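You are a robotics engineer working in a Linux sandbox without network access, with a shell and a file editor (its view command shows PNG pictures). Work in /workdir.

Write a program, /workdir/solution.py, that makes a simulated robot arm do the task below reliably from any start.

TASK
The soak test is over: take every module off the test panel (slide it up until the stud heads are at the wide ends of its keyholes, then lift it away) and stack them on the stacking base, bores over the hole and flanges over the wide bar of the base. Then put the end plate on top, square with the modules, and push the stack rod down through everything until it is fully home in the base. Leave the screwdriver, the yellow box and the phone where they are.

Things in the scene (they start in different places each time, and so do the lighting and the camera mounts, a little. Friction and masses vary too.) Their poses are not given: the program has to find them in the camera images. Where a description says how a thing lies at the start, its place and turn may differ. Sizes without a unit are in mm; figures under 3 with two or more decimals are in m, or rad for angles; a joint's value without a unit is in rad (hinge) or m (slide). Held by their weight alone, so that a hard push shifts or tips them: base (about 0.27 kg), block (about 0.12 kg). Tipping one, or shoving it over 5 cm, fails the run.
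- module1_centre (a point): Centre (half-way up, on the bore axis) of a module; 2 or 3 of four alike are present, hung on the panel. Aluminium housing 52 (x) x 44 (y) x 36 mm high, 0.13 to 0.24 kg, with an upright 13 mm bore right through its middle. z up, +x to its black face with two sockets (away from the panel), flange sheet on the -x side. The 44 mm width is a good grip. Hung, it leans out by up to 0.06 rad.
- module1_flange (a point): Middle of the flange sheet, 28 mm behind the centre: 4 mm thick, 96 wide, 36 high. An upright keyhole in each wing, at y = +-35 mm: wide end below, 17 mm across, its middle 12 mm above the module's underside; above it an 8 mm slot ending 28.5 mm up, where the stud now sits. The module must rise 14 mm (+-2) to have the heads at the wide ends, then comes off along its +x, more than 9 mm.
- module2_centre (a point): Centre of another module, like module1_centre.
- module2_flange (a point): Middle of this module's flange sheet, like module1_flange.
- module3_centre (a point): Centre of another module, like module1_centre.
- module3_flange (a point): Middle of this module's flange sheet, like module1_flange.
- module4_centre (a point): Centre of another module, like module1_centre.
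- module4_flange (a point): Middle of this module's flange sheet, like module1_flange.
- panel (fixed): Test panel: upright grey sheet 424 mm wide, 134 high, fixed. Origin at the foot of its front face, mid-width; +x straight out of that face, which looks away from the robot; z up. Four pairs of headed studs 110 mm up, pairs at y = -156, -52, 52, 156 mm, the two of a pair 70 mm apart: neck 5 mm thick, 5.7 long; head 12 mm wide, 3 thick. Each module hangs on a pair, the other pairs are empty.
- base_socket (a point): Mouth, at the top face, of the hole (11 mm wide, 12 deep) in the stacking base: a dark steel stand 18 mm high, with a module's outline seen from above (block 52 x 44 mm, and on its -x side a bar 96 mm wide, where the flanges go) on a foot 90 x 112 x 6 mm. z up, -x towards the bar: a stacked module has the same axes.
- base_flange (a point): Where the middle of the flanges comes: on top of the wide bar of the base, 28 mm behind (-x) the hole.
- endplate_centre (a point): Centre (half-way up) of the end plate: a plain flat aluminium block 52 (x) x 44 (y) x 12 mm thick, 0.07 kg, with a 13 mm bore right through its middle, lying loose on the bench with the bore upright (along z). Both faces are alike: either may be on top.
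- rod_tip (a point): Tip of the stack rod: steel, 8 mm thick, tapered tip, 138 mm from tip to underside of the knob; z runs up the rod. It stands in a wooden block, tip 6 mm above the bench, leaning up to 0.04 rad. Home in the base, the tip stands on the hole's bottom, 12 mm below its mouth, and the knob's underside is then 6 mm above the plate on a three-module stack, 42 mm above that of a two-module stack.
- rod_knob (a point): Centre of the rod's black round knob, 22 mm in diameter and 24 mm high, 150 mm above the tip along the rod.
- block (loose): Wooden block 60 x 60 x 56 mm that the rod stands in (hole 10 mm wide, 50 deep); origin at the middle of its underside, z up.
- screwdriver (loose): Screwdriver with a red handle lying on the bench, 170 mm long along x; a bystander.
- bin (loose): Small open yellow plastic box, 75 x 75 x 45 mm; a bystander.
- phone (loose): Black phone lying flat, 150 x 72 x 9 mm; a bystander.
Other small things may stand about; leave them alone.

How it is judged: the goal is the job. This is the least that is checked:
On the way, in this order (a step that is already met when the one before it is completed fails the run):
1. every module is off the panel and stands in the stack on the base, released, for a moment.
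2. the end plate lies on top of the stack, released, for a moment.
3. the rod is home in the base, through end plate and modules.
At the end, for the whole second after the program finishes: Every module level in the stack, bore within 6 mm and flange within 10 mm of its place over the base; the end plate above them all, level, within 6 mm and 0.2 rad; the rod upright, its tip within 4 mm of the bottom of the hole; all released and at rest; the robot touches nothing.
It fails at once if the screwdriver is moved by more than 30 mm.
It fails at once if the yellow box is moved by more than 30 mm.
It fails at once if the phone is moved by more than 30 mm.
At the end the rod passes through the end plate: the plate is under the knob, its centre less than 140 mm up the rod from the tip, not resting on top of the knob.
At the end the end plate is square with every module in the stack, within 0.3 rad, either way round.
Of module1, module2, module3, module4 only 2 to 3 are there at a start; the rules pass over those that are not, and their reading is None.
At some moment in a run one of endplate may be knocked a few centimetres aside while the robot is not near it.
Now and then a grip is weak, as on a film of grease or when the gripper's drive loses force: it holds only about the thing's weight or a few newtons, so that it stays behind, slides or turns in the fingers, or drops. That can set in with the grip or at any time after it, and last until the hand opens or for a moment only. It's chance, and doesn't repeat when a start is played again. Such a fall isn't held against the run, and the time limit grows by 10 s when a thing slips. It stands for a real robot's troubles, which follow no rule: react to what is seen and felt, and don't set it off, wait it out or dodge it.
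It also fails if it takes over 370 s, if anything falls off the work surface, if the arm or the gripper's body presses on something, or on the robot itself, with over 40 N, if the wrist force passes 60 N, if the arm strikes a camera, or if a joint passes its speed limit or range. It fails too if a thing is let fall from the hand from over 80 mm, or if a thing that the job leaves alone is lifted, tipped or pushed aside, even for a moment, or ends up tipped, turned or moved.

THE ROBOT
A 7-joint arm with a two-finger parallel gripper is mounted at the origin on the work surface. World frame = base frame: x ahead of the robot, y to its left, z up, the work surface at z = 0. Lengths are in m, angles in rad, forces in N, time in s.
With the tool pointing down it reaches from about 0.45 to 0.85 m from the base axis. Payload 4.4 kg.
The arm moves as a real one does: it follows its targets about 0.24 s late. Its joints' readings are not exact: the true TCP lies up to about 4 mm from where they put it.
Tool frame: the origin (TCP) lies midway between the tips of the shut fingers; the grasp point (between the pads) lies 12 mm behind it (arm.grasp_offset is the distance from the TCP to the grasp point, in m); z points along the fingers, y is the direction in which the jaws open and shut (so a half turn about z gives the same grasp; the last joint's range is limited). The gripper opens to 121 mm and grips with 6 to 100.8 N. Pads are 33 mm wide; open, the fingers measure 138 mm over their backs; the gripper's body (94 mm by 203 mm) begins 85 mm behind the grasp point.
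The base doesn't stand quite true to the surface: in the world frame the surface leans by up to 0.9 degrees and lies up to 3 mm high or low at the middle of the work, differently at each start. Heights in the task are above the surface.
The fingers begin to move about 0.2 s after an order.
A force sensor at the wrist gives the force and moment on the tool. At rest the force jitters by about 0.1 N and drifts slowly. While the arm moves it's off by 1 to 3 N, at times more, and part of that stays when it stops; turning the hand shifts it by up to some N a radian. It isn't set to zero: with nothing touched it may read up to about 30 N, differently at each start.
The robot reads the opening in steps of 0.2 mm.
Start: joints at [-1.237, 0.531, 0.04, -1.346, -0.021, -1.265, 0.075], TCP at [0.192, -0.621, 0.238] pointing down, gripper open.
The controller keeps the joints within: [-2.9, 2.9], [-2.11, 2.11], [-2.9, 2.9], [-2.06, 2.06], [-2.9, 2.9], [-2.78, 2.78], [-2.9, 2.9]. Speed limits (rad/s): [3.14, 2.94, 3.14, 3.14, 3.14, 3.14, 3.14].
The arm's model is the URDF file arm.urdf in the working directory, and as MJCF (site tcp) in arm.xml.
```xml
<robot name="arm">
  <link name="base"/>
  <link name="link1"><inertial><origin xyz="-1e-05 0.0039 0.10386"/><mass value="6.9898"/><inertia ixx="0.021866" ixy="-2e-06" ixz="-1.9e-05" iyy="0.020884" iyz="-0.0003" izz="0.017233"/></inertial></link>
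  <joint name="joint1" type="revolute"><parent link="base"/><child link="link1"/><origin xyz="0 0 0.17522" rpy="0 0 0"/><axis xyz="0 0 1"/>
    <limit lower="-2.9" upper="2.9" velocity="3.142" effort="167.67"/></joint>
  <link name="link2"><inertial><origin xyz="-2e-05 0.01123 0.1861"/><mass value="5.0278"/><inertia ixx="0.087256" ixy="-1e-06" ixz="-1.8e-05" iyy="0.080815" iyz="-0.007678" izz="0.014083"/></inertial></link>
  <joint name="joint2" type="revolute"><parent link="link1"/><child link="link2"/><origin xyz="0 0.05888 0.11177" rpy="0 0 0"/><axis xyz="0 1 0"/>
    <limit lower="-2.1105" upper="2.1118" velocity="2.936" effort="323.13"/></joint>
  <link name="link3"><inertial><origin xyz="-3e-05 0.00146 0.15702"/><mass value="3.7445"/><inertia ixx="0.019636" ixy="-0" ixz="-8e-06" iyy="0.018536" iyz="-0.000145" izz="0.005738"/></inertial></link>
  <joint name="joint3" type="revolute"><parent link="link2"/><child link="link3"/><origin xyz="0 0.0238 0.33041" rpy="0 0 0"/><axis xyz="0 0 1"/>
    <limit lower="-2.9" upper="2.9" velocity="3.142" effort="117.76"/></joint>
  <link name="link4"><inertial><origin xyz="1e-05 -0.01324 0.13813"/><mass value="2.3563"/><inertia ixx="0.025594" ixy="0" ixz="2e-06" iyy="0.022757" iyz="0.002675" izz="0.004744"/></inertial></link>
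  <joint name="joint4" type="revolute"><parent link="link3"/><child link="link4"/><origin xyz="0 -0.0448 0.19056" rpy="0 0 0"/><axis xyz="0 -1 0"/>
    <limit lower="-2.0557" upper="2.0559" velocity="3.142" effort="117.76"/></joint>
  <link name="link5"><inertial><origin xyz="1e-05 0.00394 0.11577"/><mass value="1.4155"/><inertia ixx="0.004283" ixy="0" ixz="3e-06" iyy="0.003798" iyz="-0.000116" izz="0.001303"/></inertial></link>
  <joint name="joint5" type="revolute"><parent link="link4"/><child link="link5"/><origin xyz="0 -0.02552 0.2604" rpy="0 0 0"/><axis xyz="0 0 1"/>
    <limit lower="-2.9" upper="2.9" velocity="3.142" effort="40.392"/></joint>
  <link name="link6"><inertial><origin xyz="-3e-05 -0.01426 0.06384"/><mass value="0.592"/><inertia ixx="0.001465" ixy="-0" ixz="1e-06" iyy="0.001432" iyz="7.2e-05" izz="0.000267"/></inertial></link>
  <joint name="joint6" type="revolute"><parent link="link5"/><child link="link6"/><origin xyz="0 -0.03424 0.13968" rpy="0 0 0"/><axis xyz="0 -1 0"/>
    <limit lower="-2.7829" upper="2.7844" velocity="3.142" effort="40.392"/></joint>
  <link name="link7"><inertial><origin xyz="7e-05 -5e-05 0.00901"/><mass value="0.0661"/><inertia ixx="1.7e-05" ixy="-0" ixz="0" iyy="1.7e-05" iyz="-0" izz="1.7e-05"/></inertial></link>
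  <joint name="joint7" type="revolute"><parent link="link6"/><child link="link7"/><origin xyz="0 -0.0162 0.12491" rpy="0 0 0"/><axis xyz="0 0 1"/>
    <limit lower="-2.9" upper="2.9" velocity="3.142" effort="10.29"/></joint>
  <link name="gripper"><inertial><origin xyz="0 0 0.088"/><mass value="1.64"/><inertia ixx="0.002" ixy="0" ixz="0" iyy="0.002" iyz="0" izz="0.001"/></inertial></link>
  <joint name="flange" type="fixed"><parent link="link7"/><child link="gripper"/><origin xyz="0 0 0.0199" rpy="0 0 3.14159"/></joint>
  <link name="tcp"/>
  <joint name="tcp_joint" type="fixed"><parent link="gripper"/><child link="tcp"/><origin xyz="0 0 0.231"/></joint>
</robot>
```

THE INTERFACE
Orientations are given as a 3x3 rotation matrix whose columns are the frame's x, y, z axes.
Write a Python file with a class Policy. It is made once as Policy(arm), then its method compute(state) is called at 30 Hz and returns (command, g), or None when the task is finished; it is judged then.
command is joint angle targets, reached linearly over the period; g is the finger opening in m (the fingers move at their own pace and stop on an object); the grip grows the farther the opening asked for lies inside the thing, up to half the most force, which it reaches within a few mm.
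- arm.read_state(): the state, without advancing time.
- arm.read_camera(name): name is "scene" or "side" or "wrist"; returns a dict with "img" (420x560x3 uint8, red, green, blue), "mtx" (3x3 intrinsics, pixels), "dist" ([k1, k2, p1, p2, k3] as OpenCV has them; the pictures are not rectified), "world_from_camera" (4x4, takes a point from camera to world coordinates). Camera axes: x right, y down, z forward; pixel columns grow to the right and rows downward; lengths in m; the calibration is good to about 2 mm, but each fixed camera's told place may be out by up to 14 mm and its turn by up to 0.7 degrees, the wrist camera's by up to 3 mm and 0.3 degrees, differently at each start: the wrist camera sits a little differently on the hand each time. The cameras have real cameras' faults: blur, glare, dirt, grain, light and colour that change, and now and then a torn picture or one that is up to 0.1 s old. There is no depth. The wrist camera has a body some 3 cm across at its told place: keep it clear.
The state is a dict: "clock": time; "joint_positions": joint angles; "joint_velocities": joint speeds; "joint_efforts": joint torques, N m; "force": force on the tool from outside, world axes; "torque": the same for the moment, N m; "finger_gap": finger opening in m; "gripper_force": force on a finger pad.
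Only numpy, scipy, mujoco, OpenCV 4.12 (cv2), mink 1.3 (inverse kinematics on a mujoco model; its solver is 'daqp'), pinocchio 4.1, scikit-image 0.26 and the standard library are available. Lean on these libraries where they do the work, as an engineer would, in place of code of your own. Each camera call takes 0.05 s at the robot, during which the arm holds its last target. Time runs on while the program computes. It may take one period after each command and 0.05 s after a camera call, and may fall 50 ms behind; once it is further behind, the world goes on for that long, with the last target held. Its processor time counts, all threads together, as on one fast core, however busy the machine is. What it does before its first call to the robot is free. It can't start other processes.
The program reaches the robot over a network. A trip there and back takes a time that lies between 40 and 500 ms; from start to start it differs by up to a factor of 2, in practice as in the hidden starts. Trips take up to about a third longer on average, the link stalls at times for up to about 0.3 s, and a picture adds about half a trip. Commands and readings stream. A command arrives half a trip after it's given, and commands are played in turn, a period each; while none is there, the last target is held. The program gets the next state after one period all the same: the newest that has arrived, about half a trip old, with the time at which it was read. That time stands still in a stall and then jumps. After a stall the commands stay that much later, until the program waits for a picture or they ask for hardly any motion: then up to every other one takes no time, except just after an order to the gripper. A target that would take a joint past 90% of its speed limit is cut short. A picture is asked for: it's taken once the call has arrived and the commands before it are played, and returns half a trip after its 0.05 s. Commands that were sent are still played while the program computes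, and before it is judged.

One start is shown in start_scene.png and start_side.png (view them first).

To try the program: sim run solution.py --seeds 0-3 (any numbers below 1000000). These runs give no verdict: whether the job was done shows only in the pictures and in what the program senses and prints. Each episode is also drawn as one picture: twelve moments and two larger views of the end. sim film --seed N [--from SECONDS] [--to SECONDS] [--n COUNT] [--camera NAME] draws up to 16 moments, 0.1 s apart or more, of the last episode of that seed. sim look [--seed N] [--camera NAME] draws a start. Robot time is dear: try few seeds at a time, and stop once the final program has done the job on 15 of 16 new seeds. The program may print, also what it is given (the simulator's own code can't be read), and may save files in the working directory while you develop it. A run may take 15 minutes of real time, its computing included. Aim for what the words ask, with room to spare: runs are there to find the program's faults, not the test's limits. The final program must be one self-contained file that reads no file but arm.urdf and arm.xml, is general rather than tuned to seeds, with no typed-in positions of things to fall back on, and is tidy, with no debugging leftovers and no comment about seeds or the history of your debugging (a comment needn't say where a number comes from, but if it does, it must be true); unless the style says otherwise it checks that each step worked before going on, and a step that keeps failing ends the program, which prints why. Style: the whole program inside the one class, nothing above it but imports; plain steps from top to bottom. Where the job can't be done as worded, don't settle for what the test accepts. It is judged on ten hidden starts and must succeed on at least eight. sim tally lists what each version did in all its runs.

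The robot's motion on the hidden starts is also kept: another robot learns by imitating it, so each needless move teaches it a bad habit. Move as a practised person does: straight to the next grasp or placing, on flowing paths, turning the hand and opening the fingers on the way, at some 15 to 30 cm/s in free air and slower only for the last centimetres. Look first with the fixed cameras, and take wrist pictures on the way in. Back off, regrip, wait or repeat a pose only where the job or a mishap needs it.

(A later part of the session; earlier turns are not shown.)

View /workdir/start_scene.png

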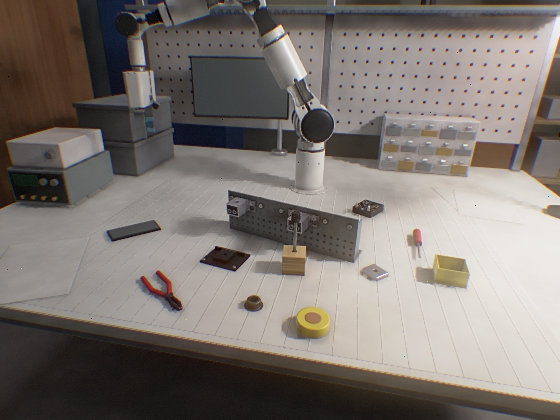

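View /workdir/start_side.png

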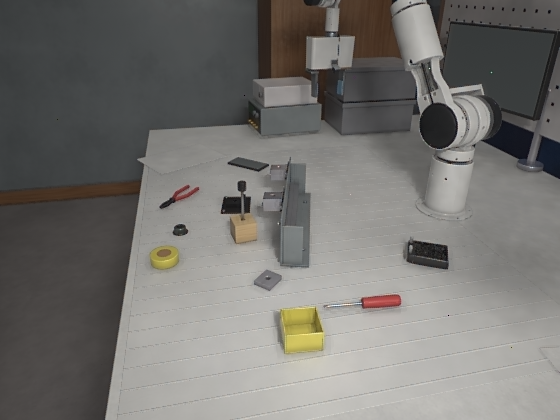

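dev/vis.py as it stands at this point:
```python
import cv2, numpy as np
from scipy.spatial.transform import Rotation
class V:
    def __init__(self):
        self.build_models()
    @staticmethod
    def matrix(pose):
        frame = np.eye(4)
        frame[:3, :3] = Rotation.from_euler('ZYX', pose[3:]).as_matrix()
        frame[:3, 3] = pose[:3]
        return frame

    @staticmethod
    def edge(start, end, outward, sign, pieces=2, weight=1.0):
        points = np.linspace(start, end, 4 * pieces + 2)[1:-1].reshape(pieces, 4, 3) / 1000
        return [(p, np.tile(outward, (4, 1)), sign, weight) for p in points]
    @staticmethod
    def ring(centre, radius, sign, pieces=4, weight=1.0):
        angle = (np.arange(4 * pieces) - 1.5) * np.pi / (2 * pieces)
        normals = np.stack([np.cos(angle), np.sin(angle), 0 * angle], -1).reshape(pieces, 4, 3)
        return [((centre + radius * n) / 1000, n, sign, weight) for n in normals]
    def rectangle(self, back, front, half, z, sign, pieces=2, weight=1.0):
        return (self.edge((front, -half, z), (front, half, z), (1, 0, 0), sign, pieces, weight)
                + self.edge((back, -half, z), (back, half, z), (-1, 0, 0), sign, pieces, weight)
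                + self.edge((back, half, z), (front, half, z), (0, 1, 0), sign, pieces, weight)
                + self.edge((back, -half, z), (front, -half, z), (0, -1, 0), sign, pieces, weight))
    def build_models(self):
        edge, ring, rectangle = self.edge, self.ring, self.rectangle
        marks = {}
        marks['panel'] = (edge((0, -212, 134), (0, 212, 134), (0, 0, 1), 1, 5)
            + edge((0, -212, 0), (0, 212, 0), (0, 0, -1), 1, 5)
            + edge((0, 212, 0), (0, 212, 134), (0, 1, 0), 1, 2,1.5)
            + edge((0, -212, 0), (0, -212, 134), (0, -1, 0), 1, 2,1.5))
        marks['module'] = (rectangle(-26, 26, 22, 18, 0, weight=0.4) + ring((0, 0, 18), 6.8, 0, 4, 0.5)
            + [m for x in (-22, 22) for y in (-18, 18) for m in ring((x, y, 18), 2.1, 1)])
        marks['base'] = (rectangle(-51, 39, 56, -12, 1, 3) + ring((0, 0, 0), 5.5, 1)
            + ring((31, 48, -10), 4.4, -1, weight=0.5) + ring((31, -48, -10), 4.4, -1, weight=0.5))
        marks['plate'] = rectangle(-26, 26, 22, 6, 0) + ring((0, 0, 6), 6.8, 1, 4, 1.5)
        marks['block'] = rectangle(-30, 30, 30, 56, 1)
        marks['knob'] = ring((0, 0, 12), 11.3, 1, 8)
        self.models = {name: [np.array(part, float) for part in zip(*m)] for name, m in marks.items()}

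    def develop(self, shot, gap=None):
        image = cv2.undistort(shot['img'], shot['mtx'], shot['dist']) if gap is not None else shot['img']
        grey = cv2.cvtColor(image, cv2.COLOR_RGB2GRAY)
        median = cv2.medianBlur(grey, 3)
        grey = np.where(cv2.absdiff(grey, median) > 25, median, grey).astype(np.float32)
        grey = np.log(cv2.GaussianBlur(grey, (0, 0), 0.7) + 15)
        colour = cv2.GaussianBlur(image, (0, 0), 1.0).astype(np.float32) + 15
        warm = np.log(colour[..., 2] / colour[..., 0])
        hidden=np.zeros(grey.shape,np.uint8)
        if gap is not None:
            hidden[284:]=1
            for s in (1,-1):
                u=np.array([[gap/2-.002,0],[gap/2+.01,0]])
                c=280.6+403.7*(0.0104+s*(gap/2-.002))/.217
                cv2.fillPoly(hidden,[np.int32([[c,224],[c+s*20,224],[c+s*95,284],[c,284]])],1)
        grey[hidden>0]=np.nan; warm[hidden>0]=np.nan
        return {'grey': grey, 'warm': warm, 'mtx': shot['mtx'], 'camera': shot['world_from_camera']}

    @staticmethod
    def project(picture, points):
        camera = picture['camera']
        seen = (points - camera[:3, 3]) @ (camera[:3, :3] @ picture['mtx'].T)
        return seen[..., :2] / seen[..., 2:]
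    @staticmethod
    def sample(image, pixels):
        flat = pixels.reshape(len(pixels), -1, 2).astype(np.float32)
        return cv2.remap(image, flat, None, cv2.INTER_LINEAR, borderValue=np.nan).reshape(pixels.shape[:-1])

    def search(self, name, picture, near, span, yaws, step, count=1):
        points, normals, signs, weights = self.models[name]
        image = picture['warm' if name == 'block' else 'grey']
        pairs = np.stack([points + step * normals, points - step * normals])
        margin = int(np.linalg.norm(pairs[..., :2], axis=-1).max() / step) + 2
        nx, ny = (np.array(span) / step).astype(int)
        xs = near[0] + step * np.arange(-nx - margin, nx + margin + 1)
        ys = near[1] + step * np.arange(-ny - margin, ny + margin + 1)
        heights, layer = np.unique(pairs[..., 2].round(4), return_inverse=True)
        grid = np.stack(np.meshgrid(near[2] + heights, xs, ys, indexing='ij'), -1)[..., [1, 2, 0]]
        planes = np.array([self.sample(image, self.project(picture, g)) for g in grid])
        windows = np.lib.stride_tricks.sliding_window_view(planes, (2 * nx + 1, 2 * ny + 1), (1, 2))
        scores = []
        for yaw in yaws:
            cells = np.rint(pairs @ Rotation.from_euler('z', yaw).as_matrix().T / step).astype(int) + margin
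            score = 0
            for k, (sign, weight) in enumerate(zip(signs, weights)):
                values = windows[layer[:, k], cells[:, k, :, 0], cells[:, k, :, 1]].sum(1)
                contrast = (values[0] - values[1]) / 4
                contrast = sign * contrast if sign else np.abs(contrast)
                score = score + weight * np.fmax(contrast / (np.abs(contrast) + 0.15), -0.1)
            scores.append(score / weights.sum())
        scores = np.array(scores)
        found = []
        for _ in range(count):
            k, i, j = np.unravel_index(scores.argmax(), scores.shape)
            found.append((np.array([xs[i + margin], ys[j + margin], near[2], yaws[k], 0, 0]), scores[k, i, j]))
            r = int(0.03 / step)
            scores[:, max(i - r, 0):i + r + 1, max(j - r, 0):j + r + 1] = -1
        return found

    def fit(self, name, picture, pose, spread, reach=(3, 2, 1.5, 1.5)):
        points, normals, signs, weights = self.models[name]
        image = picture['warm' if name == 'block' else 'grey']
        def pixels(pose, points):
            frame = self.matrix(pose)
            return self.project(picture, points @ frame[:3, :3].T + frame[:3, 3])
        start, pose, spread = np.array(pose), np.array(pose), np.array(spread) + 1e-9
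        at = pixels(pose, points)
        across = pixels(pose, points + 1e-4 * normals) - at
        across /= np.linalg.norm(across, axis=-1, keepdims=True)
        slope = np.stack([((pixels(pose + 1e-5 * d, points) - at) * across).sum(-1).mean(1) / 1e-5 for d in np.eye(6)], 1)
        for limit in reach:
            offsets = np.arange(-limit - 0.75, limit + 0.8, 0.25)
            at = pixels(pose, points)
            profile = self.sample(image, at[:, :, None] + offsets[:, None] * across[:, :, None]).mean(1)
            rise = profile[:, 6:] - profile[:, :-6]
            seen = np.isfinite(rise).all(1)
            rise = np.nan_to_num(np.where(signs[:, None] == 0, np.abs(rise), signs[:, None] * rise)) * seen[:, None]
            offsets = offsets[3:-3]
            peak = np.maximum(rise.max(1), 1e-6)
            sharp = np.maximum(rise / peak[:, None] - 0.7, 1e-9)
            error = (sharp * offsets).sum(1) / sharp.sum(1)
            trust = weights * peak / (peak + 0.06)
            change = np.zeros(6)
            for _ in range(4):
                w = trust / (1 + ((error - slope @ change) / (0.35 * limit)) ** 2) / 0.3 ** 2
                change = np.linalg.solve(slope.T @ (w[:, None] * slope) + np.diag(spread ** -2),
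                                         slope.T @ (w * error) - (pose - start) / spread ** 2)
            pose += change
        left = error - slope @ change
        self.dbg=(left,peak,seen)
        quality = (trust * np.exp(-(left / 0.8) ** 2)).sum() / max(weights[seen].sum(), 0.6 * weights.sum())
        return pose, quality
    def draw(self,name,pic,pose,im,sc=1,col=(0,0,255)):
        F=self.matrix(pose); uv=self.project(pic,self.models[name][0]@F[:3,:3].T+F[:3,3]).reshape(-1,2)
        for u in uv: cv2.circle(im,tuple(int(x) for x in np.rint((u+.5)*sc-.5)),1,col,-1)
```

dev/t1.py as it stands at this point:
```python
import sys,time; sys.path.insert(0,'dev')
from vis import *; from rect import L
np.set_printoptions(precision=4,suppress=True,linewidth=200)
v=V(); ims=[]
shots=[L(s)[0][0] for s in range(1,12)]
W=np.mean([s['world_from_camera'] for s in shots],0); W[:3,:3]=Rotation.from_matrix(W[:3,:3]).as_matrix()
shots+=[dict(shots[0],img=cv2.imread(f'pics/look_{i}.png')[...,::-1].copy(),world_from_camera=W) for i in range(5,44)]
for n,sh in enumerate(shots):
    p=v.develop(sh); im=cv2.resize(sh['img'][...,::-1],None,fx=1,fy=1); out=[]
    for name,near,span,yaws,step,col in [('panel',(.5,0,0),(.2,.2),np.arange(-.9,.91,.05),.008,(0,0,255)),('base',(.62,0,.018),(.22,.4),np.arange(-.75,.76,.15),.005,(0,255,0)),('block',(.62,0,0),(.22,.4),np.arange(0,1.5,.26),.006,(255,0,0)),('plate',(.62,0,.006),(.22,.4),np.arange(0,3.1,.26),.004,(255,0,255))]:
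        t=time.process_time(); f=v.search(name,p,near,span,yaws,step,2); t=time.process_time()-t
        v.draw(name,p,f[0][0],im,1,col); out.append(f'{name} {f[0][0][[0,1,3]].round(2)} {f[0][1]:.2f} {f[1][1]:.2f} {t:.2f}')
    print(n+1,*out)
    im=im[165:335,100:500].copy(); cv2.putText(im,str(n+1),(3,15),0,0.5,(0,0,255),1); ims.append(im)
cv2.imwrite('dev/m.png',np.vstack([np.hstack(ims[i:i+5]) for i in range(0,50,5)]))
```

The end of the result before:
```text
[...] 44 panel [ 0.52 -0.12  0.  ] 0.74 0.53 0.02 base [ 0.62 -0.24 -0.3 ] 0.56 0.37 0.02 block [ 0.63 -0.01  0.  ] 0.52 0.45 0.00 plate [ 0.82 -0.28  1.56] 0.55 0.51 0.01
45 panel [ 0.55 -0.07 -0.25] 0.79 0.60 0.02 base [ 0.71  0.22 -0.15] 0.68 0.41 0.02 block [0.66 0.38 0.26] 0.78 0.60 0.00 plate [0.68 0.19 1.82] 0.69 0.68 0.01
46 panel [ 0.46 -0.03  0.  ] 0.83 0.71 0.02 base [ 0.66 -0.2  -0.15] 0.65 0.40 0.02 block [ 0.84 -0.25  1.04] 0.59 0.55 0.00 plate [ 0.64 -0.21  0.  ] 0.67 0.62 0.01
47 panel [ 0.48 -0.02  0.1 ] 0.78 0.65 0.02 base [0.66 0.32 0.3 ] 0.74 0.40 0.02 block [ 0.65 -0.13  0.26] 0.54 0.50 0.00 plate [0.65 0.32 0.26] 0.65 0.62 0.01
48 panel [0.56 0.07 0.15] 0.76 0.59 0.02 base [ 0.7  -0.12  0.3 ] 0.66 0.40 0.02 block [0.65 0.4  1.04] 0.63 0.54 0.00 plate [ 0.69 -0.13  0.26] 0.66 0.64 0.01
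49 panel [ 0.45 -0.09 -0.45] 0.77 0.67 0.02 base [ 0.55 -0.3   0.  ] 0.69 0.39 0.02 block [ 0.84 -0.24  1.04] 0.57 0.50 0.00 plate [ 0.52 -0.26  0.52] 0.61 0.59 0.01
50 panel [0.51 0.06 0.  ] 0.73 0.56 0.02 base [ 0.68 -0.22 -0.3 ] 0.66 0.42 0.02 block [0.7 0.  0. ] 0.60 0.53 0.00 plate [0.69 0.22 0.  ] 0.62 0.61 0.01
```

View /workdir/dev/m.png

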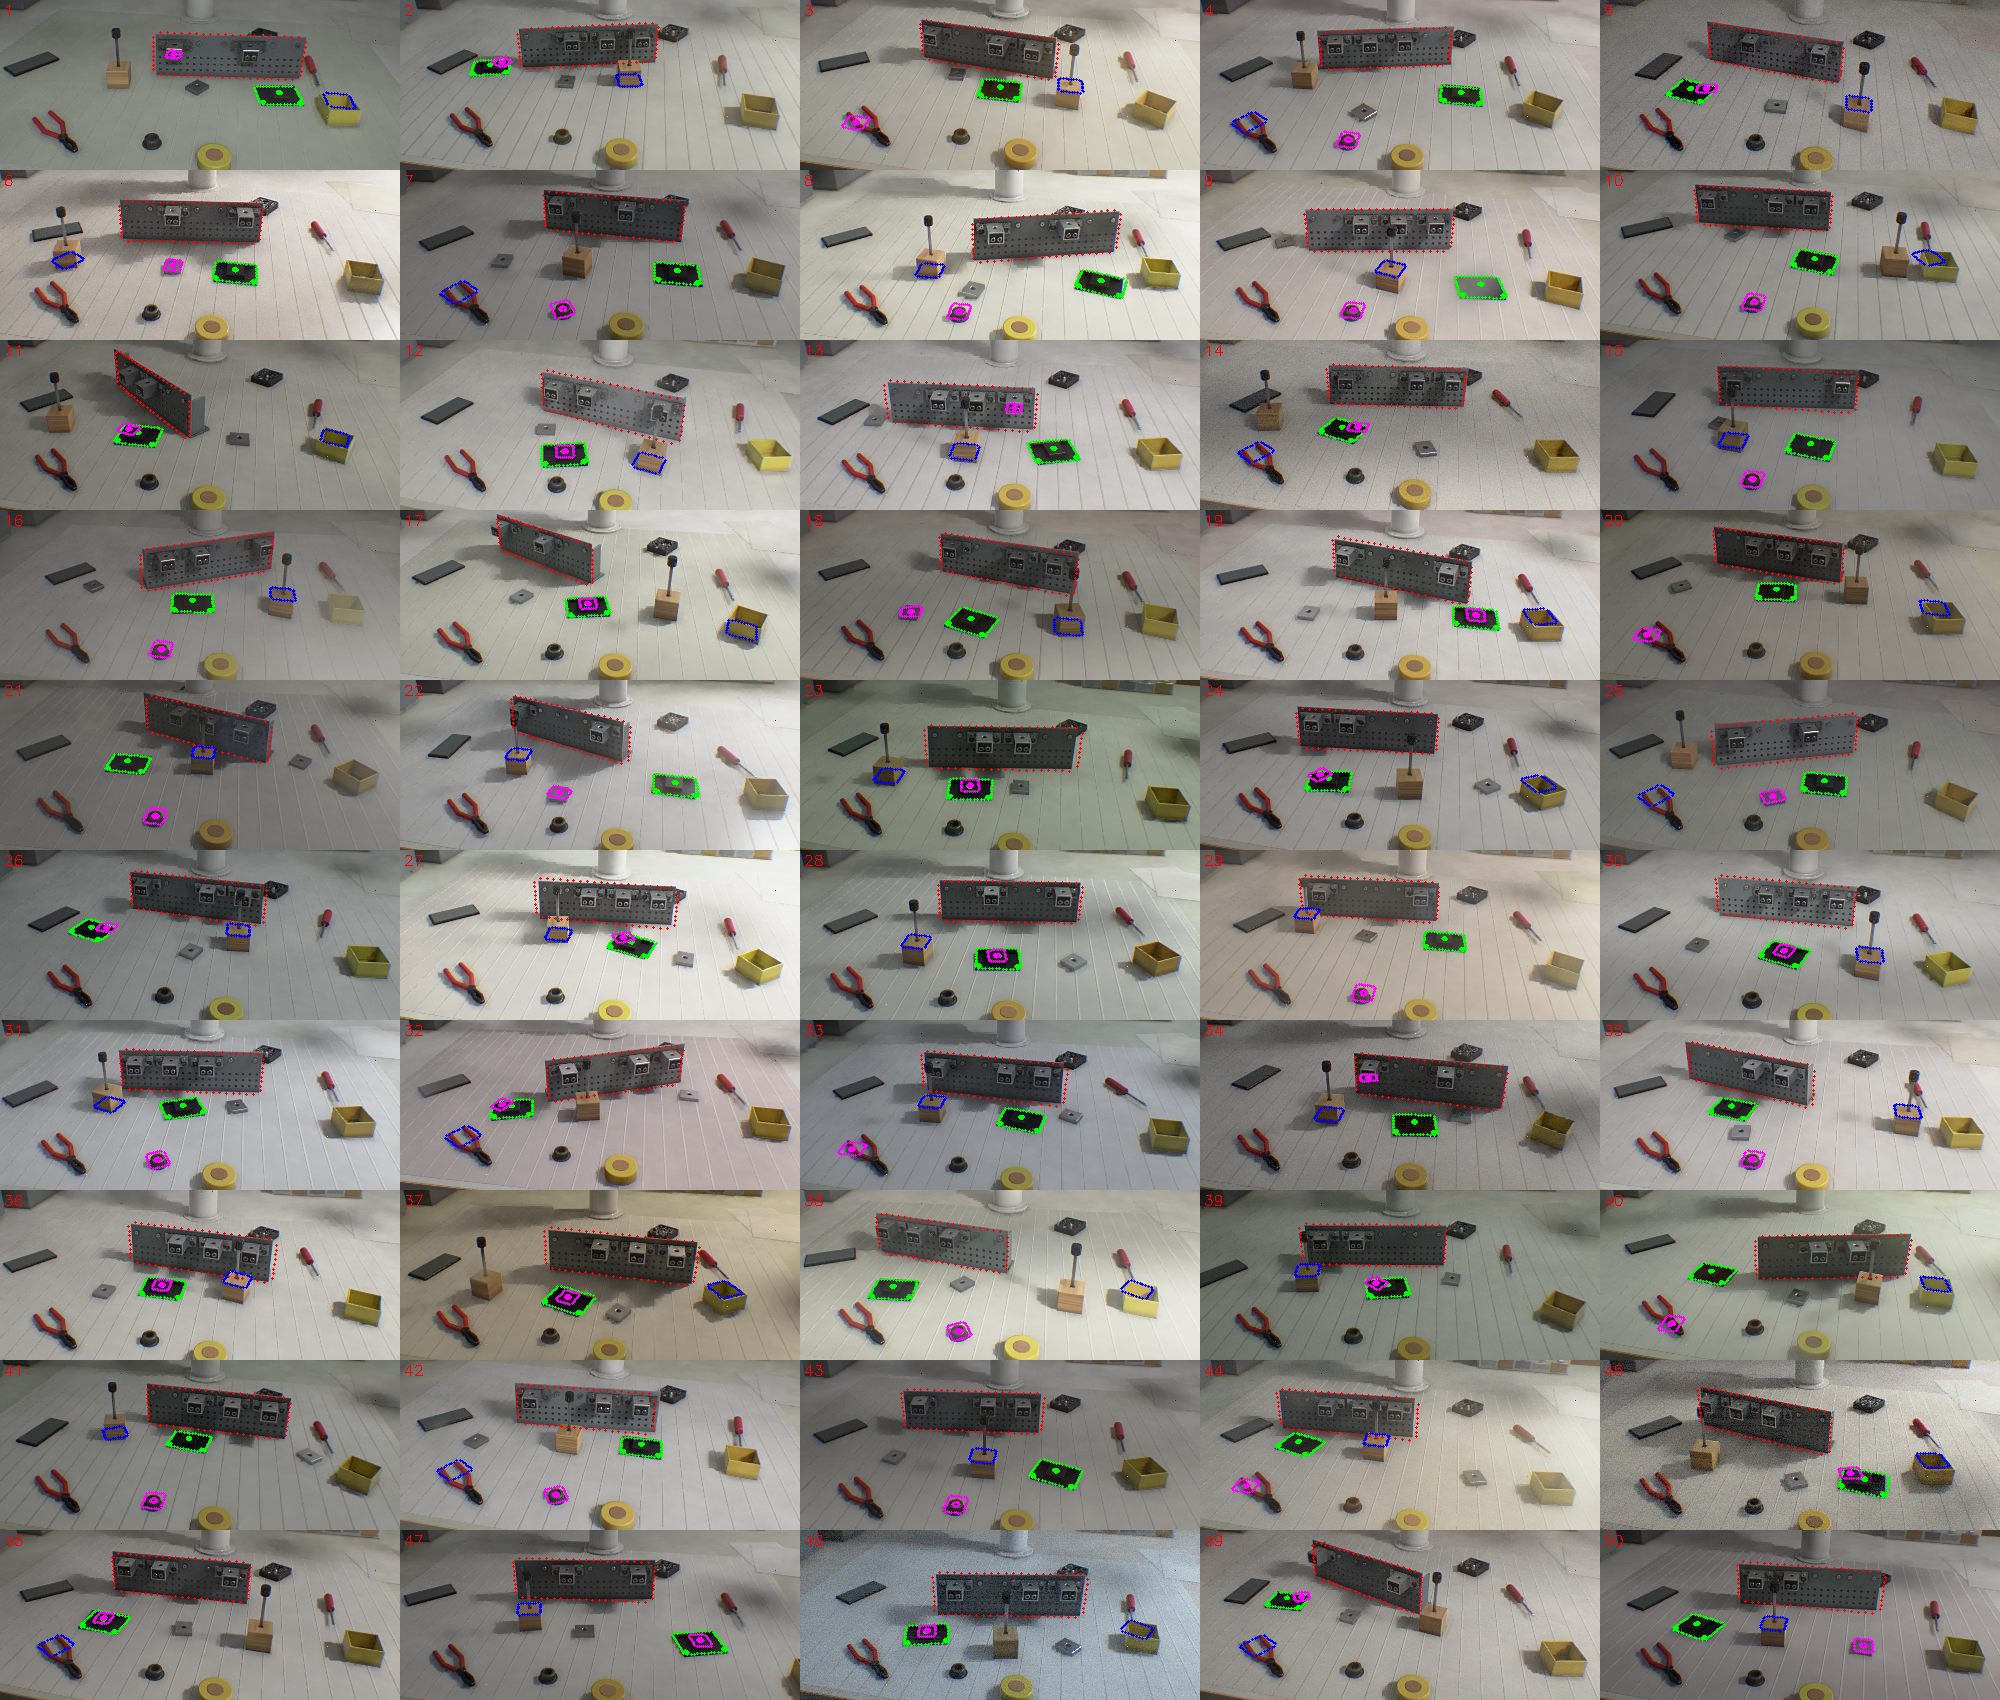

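```bash
cd /workdir; python - <<'E'
s=open('dev/vis.py').read()
s=s.replace("""        colour = cv2.GaussianBlur(image, (0, 0), 1.0).astype(np.float32) + 15
        warm = np.log(colour[..., 2] / colour[..., 0])
""","""        colour = np.log(cv2.GaussianBlur(image, (0, 0), 1.0).astype(np.float32) + 15)
        colour -= np.median(colour[200:280:4, ::4], (0, 1))
        red, yellow = 1.5 * (colour[..., 0] - colour[..., 1]), colour[..., 1] - colour[..., 2]
        warm = -np.clip(np.minimum(red, yellow) - 0.4 * np.abs(red - yellow), 0, 0.3)
""")
s=s.replace("name == 'block'","name.startswith('block')")
s=s.replace("""        marks['knob']""","""        marks['block side'] = (edge((30, -30, 0), (30, 30, 0), (0, 0, -1), 1) + edge((-30, -30, 56), (-30, 30, 56), (0, 0, 1), 1)
            + edge((0, 32, 0), (0, 32, 56), (0, 1, 0), 1) + edge((0, -32, 0), (0, -32, 56), (0, -1, 0), 1))
        marks['knob']""")
s=s.replace("    def draw(","""    def plain(self,picture,pose):
        turn=np.linspace(0,2*np.pi,24,endpoint=False); circle=np.stack([np.cos(turn),np.sin(turn),0*turn],-1)
        top,bench=self.sample(picture['grey'],self.project(picture,pose[:3]+np.array([0.015*circle+(0,0,.006),0.052*circle-(0,0,.006)])))
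        if np.isnan(top).mean()>.3 or np.isnan(bench).mean()>.6: return 1
        level=np.nanmedian(picture['grey'][200:280:4,::4])
        return np.nanstd(top)+max(level-np.nanmedian(top)-0.5,0)+max(level-np.nanmedian(bench)-0.3,0)+np.nanmedian(np.abs(bench-np.nanmedian(bench)))
    def draw(""")
open('dev/vis.py','w').write(s)
s=open('dev/t1.py').read()
s=s.replace("('block',(.62,0,0),(.22,.4),np.arange(0,1.5,.26),.006","('block side',(.62,0,0),(.22,.4),[0],.006")
s=s.replace("step,2); t=","step,25 if name=='plate' else 2)\n        if name=='plate': f=sorted([(a,b-v.plain(p,a)) for a,b in f],key=lambda x:-x[1])\n        t=").replace("np.arange(0,3.1,.26),.004","np.arange(0,3.1,.26),.003").replace("print(n+1,*out)","print(n+1,*out[2:])")
open('dev/t1.py','w').write(s)
E
python dev/t1.py
```

View /workdir/dev/m.png

```text
1 block side [ 0.6  -0.17  0.  ] 0.51 0.31 0.01 plate [0.6  0.06 0.78] 0.37 0.26 0.03
2 block side [0.55 0.12 0.  ] 0.55 0.29 0.00 plate [ 0.6  -0.05  0.  ] 0.38 0.33 0.03
3 block side [0.64 0.22 0.  ] 0.54 0.27 0.01 plate [0.57 0.24 0.78] 0.22 0.20 0.03
4 block side [ 0.54 -0.23  0.  ] 0.43 0.30 0.00 plate [ 0.68 -0.02  2.6 ] 0.51 0.21 0.03
5 block side [0.68 0.2  0.  ] 0.53 0.30 0.00 plate [ 0.67 -0.01  1.56] 0.57 0.23 0.03
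6 block side [ 0.65 -0.31  0.  ] 0.41 0.25 0.00 plate [ 0.64 -0.01  0.  ] 0.54 0.27 0.03
7 block side [ 0.63 -0.01  0.  ] 0.45 0.24 0.00 plate [ 0.63 -0.22  0.  ] 0.48 0.25 0.03
8 block side [ 0.66 -0.14  0.  ] 0.37 0.24 0.01 plate [ 0.74 -0.01  1.3 ] 0.50 0.23 0.03
9 block side [0.68 0.05 0.  ] 0.40 0.21 0.00 plate [0.62 0.04 0.78] 0.27 0.24 0.03
10 block side [0.61 0.31 0.  ] 0.47 0.27 0.00 plate [0.4  0.35 0.52] 0.25 0.24 0.03
11 block side [ 0.63 -0.35  0.  ] 0.38 0.25 0.00 plate [0.61 0.16 1.56] 0.51 0.27 0.03
12 block side [0.71 0.19 0.  ] 0.42 0.26 0.01 plate [ 0.62 -0.1   1.56] 0.37 0.23 0.03
13 block side [ 0.71 -0.02  0.  ] 0.52 0.27 0.00 plate [ 0.82 -0.22  1.56] 0.19 0.19 0.03
14 block side [ 0.62 -0.32  0.  ] 0.44 0.26 0.00 plate [0.67 0.13 0.78] 0.51 0.22 0.03
15 block side [ 0.68 -0.12  0.  ] 0.41 0.26 0.00 plate [ 0.81 -0.31  1.56] 0.20 0.20 0.03
16 block side [0.59 0.27 0.  ] 0.42 0.26 0.00 plate [ 0.58 -0.27  0.78] 0.37 0.24 0.03
17 block side [0.61 0.23 0.  ] 0.47 0.26 0.01 plate [ 0.62 -0.17  2.6 ] 0.46 0.27 0.03
18 block side [0.68 0.23 0.  ] 0.44 0.25 0.00 plate [ 0.7  -0.17  1.56] 0.48 0.24 0.03
19 block side [0.65 0.02 0.  ] 0.50 0.36 0.00 plate [ 0.7  -0.17  0.  ] 0.50 0.24 0.03
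20 block side [0.54 0.2  0.  ] 0.52 0.28 0.00 plate [ 0.58 -0.31  2.34] 0.52 0.21 0.03
21 block side [0.57 0.05 0.  ] 0.36 0.24 0.01 plate [0.49 0.34 1.04] 0.42 0.20 0.03
22 block side [ 0.61 -0.17  0.  ] 0.45 0.27 0.00 plate [ 0.72 -0.03  0.  ] 0.54 0.31 0.03
23 block side [ 0.68 -0.25  0.  ] 0.38 0.29 0.01 plate [0.66 0.12 0.  ] 0.45 0.23 0.03
24 block side [0.68 0.09 0.  ] 0.52 0.29 0.00 plate [0.63 0.29 0.78] 0.52 0.28 0.03
25 block side [ 0.61 -0.29  0.  ] 0.34 0.24 0.00 plate [0.73 0.   2.08] 0.50 0.31 0.03
26 block side [0.58 0.16 0.  ] 0.54 0.29 0.01 plate [0.66 0.04 2.86] 0.53 0.21 0.03
27 block side [ 0.58 -0.07  0.  ] 0.48 0.31 0.00 plate [0.64 0.28 2.86] 0.52 0.18 0.03
28 block side [ 0.7  -0.16  0.  ] 0.37 0.25 0.00 plate [0.66 0.25 0.78] 0.52 0.29 0.03
29 block side [ 0.58 -0.23  0.  ] 0.28 0.22 0.00 plate [ 0.59 -0.04  0.78] 0.40 0.26 0.03
30 block side [0.69 0.23 0.  ] 0.52 0.28 0.01 plate [ 0.67 -0.22  1.3 ] 0.42 0.29 0.03
31 block side [ 0.6 -0.2  0. ] 0.35 0.20 0.00 plate [0.55 0.15 0.52] 0.43 0.21 0.03
32 block side [0.61 0.02 0.  ] 0.49 0.26 0.00 plate [0.46 0.31 1.56] 0.35 0.25 0.03
33 block side [ 0.64 -0.13  0.  ] 0.44 0.28 0.00 plate [0.59 0.25 1.3 ] 0.46 0.21 0.03
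34 block side [ 0.65 -0.13  0.  ] 0.46 0.31 0.00 plate [ 0.84 -0.26  1.56] 0.24 0.20 0.03
35 block side [0.61 0.33 0.  ] 0.47 0.27 0.01 plate [ 0.72 -0.08  0.26] 0.53 0.32 0.03
36 block side [0.64 0.15 0.  ] 0.40 0.27 0.00 plate [ 0.7  -0.19  1.3 ] 0.48 0.28 0.03
37 block side [ 0.7  -0.22  0.  ] 0.32 0.21 0.00 plate [0.73 0.12 1.04] 0.53 0.21 0.03
38 block side [0.66 0.24 0.  ] 0.51 0.30 0.00 plate [ 0.63 -0.04  2.6 ] 0.42 0.26 0.03
39 block side [ 0.65 -0.19  0.  ] 0.43 0.27 0.01 plate [0.56 0.2  2.86] 0.51 0.30 0.03
40 block side [0.63 0.23 0.  ] 0.50 0.31 0.01 plate [ 0.82 -0.26  1.56] 0.24 0.21 0.03
41 block side [ 0.54 -0.21  0.  ] 0.52 0.31 0.00 plate [0.57 0.35 0.78] 0.51 0.32 0.03
42 block side [ 0.58 -0.04  0.  ] 0.54 0.28 0.00 plate [0.83 0.09 0.  ] 0.19 0.18 0.03
43 block side [0.69 0.02 0.  ] 0.46 0.23 0.01 plate [ 0.68 -0.22  2.86] 0.46 0.30 0.03
44 block side [ 0.61 -0.01  0.  ] 0.41 0.25 0.01 plate [0.69 0.25 0.26] 0.39 0.20 0.03
45 block side [ 0.69 -0.19  0.  ] 0.41 0.34 0.00 plate [0.73 0.06 0.52] 0.55 0.30 0.03
46 block side [0.67 0.21 0.  ] 0.55 0.29 0.00 plate [0.64 0.02 0.  ] 0.51 0.29 0.03
47 block side [ 0.64 -0.13  0.  ] 0.52 0.29 0.00 plate [0.66 0.02 1.56] 0.51 0.22 0.03
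48 block side [0.72 0.08 0.  ] 0.42 0.26 0.01 plate [0.69 0.23 2.6 ] 0.47 0.24 0.03
49 block side [0.6  0.14 0.  ] 0.45 0.27 0.00 plate [ 0.6  -0.09  2.34] 0.37 0.33 0.03
50 block side [ 0.69 -0.01  0.  ] 0.50 0.27 0.01 plate [0.69 0.22 0.  ] 0.56 0.32 0.03
```

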